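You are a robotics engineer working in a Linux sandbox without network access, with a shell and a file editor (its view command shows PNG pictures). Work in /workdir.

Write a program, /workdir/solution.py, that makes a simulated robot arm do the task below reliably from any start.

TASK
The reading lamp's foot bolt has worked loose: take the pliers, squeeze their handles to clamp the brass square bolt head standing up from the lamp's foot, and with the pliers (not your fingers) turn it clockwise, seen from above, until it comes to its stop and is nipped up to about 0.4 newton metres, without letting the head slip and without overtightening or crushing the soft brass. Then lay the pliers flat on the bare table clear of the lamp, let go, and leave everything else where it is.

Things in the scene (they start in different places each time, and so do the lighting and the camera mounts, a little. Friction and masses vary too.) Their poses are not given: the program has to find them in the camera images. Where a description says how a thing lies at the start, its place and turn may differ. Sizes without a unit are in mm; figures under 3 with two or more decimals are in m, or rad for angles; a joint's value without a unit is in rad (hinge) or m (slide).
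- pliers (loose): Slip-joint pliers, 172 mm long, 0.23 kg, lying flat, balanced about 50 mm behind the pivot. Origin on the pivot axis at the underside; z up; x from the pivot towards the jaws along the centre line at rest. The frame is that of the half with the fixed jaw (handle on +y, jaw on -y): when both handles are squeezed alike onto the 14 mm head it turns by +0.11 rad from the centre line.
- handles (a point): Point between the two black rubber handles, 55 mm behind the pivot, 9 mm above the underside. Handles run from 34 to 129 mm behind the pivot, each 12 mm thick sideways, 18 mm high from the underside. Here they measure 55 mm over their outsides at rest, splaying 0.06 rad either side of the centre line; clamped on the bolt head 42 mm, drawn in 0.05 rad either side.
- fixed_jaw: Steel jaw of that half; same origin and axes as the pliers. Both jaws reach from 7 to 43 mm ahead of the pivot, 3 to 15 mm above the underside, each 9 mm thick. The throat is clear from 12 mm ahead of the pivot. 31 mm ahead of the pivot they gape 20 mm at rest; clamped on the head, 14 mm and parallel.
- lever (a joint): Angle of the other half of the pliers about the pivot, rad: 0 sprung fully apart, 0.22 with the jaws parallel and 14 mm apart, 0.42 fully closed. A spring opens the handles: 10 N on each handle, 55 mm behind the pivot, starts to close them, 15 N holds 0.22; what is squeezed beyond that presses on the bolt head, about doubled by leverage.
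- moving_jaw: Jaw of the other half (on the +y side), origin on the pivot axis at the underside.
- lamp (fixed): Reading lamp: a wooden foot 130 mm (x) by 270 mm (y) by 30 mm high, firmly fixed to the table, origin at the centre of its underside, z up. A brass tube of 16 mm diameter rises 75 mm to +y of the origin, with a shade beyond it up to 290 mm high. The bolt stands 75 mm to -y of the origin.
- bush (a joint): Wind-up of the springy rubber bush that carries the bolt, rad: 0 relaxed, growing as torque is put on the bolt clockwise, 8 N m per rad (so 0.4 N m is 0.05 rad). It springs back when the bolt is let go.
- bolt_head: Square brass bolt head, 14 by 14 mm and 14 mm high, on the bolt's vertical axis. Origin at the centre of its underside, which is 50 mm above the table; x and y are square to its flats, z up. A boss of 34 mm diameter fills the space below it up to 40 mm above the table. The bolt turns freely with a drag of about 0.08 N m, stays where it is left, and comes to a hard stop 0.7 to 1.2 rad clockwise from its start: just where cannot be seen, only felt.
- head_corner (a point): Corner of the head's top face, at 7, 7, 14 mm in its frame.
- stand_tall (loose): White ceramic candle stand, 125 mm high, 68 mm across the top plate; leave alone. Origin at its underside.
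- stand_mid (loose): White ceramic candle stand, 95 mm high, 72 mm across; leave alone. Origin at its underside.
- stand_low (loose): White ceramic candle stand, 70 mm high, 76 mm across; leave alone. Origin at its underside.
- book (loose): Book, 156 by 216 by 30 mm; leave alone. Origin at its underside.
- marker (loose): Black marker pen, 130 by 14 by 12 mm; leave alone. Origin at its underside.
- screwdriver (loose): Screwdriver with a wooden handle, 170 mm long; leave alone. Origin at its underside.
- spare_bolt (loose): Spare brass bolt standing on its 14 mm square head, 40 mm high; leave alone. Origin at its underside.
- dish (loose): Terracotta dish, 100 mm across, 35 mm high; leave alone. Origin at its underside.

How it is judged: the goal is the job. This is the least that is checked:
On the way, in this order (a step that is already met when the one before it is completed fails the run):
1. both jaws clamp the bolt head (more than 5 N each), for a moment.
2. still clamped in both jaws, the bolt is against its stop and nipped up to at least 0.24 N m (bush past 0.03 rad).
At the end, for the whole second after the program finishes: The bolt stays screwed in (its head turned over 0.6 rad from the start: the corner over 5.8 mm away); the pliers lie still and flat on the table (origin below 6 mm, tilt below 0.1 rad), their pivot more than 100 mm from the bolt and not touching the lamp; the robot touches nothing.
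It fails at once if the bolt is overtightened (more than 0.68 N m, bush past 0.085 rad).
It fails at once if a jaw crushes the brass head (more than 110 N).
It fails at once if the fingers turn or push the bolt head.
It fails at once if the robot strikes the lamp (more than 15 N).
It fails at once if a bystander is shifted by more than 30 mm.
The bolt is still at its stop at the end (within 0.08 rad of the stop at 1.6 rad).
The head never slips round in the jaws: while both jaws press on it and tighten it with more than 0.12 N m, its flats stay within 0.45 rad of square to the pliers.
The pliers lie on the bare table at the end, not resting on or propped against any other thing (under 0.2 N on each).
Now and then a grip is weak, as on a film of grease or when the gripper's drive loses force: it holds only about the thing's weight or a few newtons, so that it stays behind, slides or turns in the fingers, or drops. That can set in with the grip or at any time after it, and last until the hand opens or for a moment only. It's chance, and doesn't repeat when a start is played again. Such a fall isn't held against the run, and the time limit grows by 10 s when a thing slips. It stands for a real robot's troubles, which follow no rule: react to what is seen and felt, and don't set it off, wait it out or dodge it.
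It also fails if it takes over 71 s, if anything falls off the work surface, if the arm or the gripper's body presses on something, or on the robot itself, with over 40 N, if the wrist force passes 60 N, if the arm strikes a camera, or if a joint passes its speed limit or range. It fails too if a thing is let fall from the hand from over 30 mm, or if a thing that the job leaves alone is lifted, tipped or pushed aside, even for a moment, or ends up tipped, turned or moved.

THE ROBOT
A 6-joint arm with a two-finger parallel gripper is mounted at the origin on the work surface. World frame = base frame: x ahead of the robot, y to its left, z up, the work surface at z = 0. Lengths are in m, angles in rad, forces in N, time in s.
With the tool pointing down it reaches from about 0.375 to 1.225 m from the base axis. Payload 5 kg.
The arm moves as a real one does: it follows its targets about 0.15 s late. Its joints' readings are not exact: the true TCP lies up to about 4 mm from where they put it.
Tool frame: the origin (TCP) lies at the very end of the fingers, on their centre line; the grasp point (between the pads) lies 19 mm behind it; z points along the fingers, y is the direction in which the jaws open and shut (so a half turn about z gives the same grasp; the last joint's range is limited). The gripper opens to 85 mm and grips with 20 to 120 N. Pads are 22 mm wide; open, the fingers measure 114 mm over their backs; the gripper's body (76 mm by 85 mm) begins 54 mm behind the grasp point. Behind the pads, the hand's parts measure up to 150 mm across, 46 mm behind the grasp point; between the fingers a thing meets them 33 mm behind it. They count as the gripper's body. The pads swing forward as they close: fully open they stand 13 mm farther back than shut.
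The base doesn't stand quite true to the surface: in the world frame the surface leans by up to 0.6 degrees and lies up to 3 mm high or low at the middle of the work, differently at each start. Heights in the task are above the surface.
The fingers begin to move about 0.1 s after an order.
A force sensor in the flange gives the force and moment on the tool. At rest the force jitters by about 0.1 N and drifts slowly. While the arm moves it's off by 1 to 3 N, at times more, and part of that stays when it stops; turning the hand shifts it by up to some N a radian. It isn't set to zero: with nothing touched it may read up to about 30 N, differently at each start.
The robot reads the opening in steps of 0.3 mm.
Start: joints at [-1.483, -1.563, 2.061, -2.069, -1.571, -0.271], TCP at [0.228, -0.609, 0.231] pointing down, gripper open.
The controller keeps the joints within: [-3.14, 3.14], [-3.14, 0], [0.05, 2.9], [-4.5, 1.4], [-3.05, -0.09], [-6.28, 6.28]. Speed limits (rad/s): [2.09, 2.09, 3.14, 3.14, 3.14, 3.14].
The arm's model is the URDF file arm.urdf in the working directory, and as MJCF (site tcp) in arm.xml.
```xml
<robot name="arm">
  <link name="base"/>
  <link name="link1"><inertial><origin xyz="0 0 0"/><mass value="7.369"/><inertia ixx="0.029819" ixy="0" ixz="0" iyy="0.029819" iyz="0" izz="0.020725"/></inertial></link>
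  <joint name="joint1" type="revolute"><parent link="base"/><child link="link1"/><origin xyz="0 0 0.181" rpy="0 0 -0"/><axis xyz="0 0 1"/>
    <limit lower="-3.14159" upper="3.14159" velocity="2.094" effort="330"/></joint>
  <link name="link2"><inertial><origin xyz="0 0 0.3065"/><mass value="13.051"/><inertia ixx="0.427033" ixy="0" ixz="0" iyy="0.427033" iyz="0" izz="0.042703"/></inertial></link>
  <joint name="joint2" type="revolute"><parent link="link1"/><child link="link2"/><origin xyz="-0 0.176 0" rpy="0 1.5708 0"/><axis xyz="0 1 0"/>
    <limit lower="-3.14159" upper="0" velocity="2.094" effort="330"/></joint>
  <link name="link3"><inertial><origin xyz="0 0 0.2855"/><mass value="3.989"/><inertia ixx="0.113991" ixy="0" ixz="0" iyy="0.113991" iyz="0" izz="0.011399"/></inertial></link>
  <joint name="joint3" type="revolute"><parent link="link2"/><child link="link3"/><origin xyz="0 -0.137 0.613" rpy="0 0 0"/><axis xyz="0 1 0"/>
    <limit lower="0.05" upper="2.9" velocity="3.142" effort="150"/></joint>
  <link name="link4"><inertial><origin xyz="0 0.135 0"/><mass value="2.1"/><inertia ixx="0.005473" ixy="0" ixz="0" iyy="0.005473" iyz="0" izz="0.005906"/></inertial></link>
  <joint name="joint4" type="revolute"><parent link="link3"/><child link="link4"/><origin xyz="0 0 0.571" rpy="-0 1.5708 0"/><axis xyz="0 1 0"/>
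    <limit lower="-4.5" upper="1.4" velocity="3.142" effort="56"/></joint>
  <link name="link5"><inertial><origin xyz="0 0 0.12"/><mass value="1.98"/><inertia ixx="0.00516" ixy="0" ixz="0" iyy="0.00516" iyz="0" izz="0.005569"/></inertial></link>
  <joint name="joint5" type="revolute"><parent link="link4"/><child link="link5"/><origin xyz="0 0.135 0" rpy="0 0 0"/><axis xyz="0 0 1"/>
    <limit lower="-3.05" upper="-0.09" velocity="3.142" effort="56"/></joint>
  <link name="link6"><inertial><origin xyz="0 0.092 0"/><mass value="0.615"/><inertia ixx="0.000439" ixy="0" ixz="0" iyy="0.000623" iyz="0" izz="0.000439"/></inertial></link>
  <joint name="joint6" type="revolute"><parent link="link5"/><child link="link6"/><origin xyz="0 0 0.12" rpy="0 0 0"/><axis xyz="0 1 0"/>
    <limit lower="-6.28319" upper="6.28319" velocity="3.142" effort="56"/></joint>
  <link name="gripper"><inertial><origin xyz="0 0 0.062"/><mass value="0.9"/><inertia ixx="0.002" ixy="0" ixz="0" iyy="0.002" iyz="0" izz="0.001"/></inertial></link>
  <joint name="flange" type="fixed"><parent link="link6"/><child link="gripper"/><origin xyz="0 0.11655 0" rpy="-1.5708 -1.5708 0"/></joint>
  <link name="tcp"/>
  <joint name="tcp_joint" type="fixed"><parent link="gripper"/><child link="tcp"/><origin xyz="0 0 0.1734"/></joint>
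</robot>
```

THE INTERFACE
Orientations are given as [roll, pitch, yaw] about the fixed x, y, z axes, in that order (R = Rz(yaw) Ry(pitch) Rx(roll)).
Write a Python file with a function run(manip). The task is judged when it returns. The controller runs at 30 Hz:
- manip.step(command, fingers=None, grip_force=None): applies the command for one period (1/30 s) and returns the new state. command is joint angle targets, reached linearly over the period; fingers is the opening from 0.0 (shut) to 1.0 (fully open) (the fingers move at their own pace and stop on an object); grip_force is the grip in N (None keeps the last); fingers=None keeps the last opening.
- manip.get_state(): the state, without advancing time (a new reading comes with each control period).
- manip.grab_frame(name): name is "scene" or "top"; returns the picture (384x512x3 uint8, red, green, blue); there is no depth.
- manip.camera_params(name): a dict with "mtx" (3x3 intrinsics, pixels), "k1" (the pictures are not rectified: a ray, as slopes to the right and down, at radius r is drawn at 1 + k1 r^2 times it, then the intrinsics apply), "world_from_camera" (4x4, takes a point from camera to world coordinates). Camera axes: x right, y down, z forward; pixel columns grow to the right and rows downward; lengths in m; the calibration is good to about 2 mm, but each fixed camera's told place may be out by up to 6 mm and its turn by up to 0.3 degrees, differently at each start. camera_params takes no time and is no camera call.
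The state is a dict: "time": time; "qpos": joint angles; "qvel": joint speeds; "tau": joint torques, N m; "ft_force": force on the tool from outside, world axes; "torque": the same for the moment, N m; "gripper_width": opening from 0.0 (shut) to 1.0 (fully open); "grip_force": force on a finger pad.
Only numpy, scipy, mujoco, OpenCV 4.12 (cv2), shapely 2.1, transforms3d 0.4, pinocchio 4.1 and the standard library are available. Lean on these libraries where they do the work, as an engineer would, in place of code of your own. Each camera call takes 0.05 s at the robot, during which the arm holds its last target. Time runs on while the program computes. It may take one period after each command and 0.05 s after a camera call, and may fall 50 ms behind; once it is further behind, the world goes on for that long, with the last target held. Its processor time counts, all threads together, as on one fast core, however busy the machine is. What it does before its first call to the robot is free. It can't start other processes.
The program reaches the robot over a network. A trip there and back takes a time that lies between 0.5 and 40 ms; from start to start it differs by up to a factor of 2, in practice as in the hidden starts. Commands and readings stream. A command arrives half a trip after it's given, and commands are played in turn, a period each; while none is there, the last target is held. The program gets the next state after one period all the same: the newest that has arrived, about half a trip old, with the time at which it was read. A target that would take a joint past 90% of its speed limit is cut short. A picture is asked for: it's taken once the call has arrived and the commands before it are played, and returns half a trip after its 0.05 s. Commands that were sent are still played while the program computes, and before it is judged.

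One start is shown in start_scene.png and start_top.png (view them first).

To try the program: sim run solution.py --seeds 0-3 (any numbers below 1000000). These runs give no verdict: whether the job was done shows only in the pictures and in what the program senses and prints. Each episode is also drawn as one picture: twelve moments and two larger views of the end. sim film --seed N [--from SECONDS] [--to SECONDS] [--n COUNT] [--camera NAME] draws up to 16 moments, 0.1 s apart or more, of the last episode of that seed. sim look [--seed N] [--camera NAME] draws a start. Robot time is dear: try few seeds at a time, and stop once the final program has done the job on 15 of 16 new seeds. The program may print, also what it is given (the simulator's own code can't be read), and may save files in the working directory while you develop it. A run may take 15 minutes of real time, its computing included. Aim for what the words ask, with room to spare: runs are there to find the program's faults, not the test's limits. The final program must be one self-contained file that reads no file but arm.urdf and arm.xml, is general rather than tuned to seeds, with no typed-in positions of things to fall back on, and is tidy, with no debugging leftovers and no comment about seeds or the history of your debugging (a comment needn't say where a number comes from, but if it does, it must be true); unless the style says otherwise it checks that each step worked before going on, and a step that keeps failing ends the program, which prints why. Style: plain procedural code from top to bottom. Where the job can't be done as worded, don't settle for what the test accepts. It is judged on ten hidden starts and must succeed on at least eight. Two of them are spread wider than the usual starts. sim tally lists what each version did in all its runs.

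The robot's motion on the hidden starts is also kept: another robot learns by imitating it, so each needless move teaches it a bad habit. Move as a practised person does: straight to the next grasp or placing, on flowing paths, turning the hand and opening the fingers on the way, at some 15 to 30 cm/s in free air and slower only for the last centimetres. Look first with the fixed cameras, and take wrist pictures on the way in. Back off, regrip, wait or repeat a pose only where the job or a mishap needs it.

View /workdir/start_scene.png

View /workdir/start_top.png

```bash
cd /workdir; ls -la; cat arm.xml; sim --help; sim run --help; sim look --help; sim film --help; nproc
```

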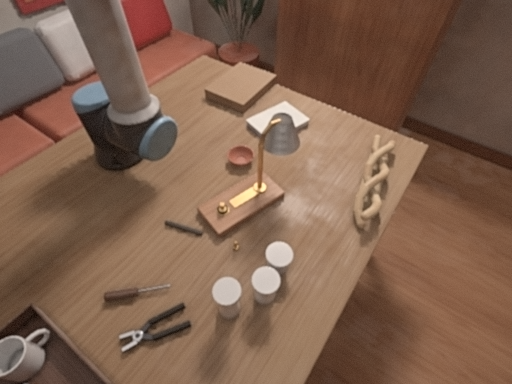

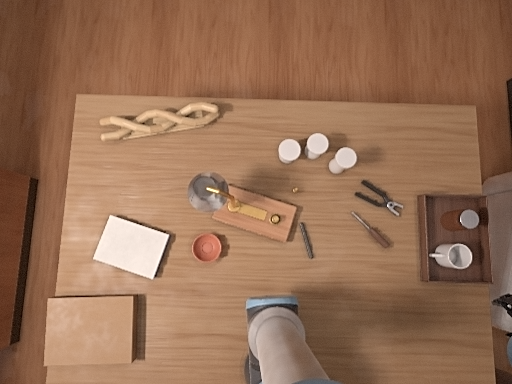

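```text
total 540
drwxr-xr-x  3 agent agent   4096 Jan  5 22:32 .
drwxr-xr-x 23 root  root    4096 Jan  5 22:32 ..
-rw-r--r--  1 agent agent   2861 Jan  1  1970 arm.urdf
-rw-r--r--  1 agent agent   1916 Jan  1  1970 arm.xml
drwxr-xr-x  2 agent agent   4096 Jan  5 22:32 pics
-rw-r--r--  1 agent agent 269478 Jan  1  1970 start_scene.png
-rw-r--r--  1 agent agent 258615 Jan  1  1970 start_top.png
<mujoco model="arm">
  <compiler angle="radian" eulerseq="XYZ"/>
  <worldbody>
    <body name="link1" pos="0 0 0.181" euler="0 0 -0">
      <joint name="joint1" axis="0 0 1" range="-3.14159 3.14159" armature="7.38"/>
      <inertial pos="0 0 0" mass="7.369" fullinertia="0.029819 0.029819 0.020725 0 0 0"/>
      <body name="link2" pos="-0 0.176 0" euler="0 1.5708 0">
        <joint name="joint2" axis="0 1 0" range="-3.14159 0" armature="7.38"/>
        <inertial pos="0 0 0.3065" mass="13.051" fullinertia="0.427033 0.427033 0.042703 0 0 0"/>
        <body name="link3" pos="0 -0.137 0.613" euler="0 0 0">
          <joint name="joint3" axis="0 1 0" range="0.05 2.9" armature="2.77"/>
          <inertial pos="0 0 0.2855" mass="3.989" fullinertia="0.113991 0.113991 0.011399 0 0 0"/>
          <body name="link4" pos="0 0 0.571" euler="-0 1.5708 0">
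            <joint name="joint4" axis="0 1 0" range="-4.5 1.4" armature="0.847"/>
            <inertial pos="0 0.135 0" mass="2.1" fullinertia="0.005473 0.005473 0.005906 0 0 0"/>
            <body name="link5" pos="0 0.135 0" euler="0 0 0">
              <joint name="joint5" axis="0 0 1" range="-3.05 -0.09" armature="0.839"/>
              <inertial pos="0 0 0.12" mass="1.98" fullinertia="0.00516 0.00516 0.005569 0 0 0"/>
              <body name="link6" pos="0 0 0.12" euler="0 0 0">
                <joint name="joint6" axis="0 1 0" range="-6.28319 6.28319" armature="0.833"/>
                <inertial pos="0 0.092 0" mass="0.615" fullinertia="0.000439 0.000623 0.000439 0 0 0"/>
                <body name="gripper" pos="0 0.11655 0" euler="-1.5708 -1.5708 0">
                  <inertial pos="0 0 0.062" mass="0.9" diaginertia="0.002 0.002 0.001"/>
                  <site name="tcp" pos="0 0 0.1734"/>
                </body>
              </body>
            </body>
          </body>
        </body>
      </body>
    </body>
  </worldbody>
</mujoco>usage: sim [-h] {run,look,film,tally} ...

positional arguments:
  {run,look,film,tally}

options:
  -h, --help            show this help message and exit
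usage: sim run [-h] [--seeds SEEDS] [--film] program

positional arguments:
  program

options:
  -h, --help     show this help message and exit
  --seeds SEEDS
  --film
usage: sim look [-h] [--seed SEED] [--camera CAMERA]

options:
  -h, --help       show this help message and exit
  --seed SEED
  --camera CAMERA
usage: sim film [-h] [--seed SEED] [--from START] [--to STOP] [--n N]
                [--camera CAMERA]

options:
  -h, --help       show this help message and exit
  --seed SEED
  --from START
  --to STOP
  --n N
  --camera CAMERA
4
```

```bash
cd /workdir; for s in 0 1 2; do sim look --seed $s; done; sim look --seed 0 --camera top; sim look --seed 0 --camera foo; ls -la pics; sim tally; python3 -c "import cv2,mujoco,pinocchio,scipy;print(scipy.__version__, mujoco.__version__)"; python3 -c "import matplotlib"
```

```text
picture: /workdir/pics/look_1.png
picture: /workdir/pics/look_2.png
picture: /workdir/pics/look_3.png
picture: /workdir/pics/look_4.png
total 1040
drwxr-xr-x 2 agent agent   4096 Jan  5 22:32 .
drwxr-xr-x 3 agent agent   4096 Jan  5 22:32 ..
-rw-r--r-- 1 agent agent 262517 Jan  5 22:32 look_1.png
-rw-r--r-- 1 agent agent 262674 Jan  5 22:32 look_2.png
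-rw-r--r-- 1 agent agent 264579 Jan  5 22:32 look_3.png
-rw-r--r-- 1 agent agent 257795 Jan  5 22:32 look_4.png
no runs yet
1.16.1 3.10.0
refused: cameras: scene, top
Traceback (most recent call last):
  File "<string>", line 1, in <module>
    import matplotlib
ModuleNotFoundError: No module named 'matplotlib'
```

```bash
cd /workdir; mkdir -p data; cat > cap.py <<'E'
import numpy as np, pickle, os, time
def run(manip):
    d={'state':manip.get_state()}
    for n in ('scene','top'):
        d[n+'_p']=manip.camera_params(n)
        d[n]=[manip.grab_frame(n) for _ in range(3)]
    k=len(os.listdir('/workdir/data'))
    pickle.dump(d,open('/workdir/data/c_%d.pkl'%int(abs(d['top_p']['world_from_camera'][0][3])*1e7),'wb'))
    print(int(abs(d['top_p']['world_from_camera'][0][3])*1e7), manip.get_state(), d['scene_p'], d['top_p'])
E
sim run cap.py --seeds 0-1; ls data pics
```

```text
seed 0: ran (1.72 s)
  peaks (forces smoothed over 0.04 s; joint_speed as a share of its limit): {'wrist_N': 0.05, 'joint_speed': 0.0}
  printed:
    4129403 {'time': 0.4083, 'qpos': array([-1.48300056, -1.5632999 ,  2.0611976 , -2.06880044, -1.57080312,
           -0.27100189]), 'qvel': array([-0.00036553,  0.00035233,  0.00118402,  0.00069035, -0.00035763,
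           -0.00012377]), 'tau': array([-1.84058310e-01, -4.20968363e+01, -4.15160757e+01, -4.11563666e+00,
           -1.18137289e-02,  2.51856184e-02]), 'ft_force': array([  5.24200873,  10.15191648, -17.08300149]), 'torque': array([ 0.32721172, -0.01815429,  0.07570345]), 'grip_force': 0.0, 'gripper_width': 0.999344262295082} {'mtx': array([[307.54452502,   0.        , 257.76257758],
           [  0.        , 307.54452502, 192.98628302],
           [  0.        ,   0.        ,   1.        ]]), 'k1': -0.0002680646491043386, 'world_from_camera': array([[ 0.80045941,  0.48168063, -0.35671908,  0.9058087 ],
           [ 0.59937476, -0.63945668,  0.4815029 , -0.39196638],
           [ 0.00382422, -0.59923194, -0.80056633,  0.84536458],
           [ 0.        ,  0.        ,  0.        ,  1.        ]])} {'mtx': array([[337.01062794,   0.        , 250.67203353],
           [  0.        , 337.01062794, 194.91423097],
           [  0.        ,   0.        ,   1.        ]]), 'k1': -0.0006495921306002113, 'world_from_camera': array([[-0.00732519, -0.99036515,  0.13828672,  0.41294034],
           [-0.99996648,  0.00776062,  0.00260982,  0.06038017],
           [-0.00365787, -0.13826297, -0.9903888 ,  1.20073982],
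           [ 0.        ,  0.        ,  0.        ,  1.        ]])}
seed 1: ran (1.7 s)
  peaks (forces smoothed over 0.04 s; joint_speed as a share of its limit): {'wrist_N': 0.04, 'joint_speed': 0.0}
  printed:
    4053312 {'time': 0.3917, 'qpos': array([-1.48300101, -1.56330379,  2.06119729, -2.06880013, -1.57080124,
           -0.27098597]), 'qvel': array([-1.10184555e-04, -8.92676648e-05,  2.25971663e-03, -6.44025130e-04,
            3.96921588e-04, -1.33442437e-03]), 'tau': array([ 3.22721145e-01, -4.24851804e+01, -4.13768174e+01, -4.11832906e+00,
            2.11053880e-02, -2.86581980e-02]), 'ft_force': array([ 1.43335436, -9.95726386, -4.54916664]), 'torque': array([0.03574598, 0.00664888, 0.01622513]), 'grip_force': 0.0, 'gripper_width': 0.999344262295082} {'mtx': array([[307.54452502,   0.        , 257.76257758],
           [  0.        , 307.54452502, 192.98628302],
           [  0.        ,   0.        ,   1.        ]]), 'k1': -0.0002680646491043386, 'world_from_camera': array([[ 8.12579446e-01,  4.50961435e-01, -3.69253879e-01,
             9.15118208e-01],
           [ 5.82850195e-01, -6.29295334e-01,  5.14074929e-01,
            -4.08227255e-01],
           [-5.41775620e-04, -6.32946417e-01, -7.74195415e-01,
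             8.04208413e-01],
           [ 0.00000000e+00,  0.00000000e+00,  0.00000000e+00,
             1.00000000e+00]])} {'mtx': array([[337.01062794,   0.        , 250.67203353],
           [  0.        , 337.01062794, 194.91423097],
           [  0.        ,   0.        ,   1.        ]]), 'k1': -0.0006495921306002113, 'world_from_camera': array([[-2.00069154e-02, -9.90070493e-01,  1.39140727e-01,
             4.05331281e-01],
           [-9.99795403e-01,  2.02268268e-02,  1.66467236e-04,
             7.83048764e-02],
           [-2.97918969e-03, -1.39108929e-01, -9.90272604e-01,
             1.22038177e+00],
           [ 0.00000000e+00,  0.00000000e+00,  0.00000000e+00,
             1.00000000e+00]])}
2 run
data:
c_4053312.pkl
c_4129403.pkl

pics:
look_1.png
look_2.png
look_3.png
look_4.png
```

```bash
cd /workdir; mv data/c_4129403.pkl data/s0.pkl; mv data/c_4053312.pkl data/s1.pkl
cat > cap.py <<'E'
import numpy as np, pickle
def run(manip):
    d={'state':manip.get_state()}
    for n in ('scene','top'):
        d[n+'_p']=manip.camera_params(n)
        d[n]=[manip.grab_frame(n) for _ in range(3)]
    pickle.dump(d,open('/workdir/data/last.pkl','wb'))
E
for s in 2 3 4 5 6 7 8 9 10 11; do sim run cap.py --seeds $s | head -1; mv data/last.pkl data/s$s.pkl; done
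cat > mont.py <<'E'
import pickle,numpy as np,cv2
for n in ('scene','top'):
    ims=[pickle.load(open(f'data/s{s}.pkl','rb'))[n][0][...,::-1] for s in range(12)]
    cv2.imwrite(f'pics/m_{n}.png',np.vstack([np.hstack(ims[i*3:i*3+3]) for i in range(4)]))
d=pickle.load(open('data/s0.pkl','rb'))
for n in ('scene','top'): print(np.std(d[n][0].astype(float)-d[n][1])/1.414)
E
python3 mont.py
```

View /workdir/pics/m_scene.png

View /workdir/pics/m_top.png

```text
seed 2: ran (1.71 s)
seed 3: ran (1.76 s)
seed 4: ran (1.69 s)
seed 5: ran (1.72 s)
seed 6: ran (1.74 s)
seed 7: ran (1.7 s)
seed 8: ran (1.73 s)
seed 9: ran (1.69 s)
seed 10: ran (1.72 s)
seed 11: ran (1.74 s)
2.0686726694611193
1.7965658482614997
```

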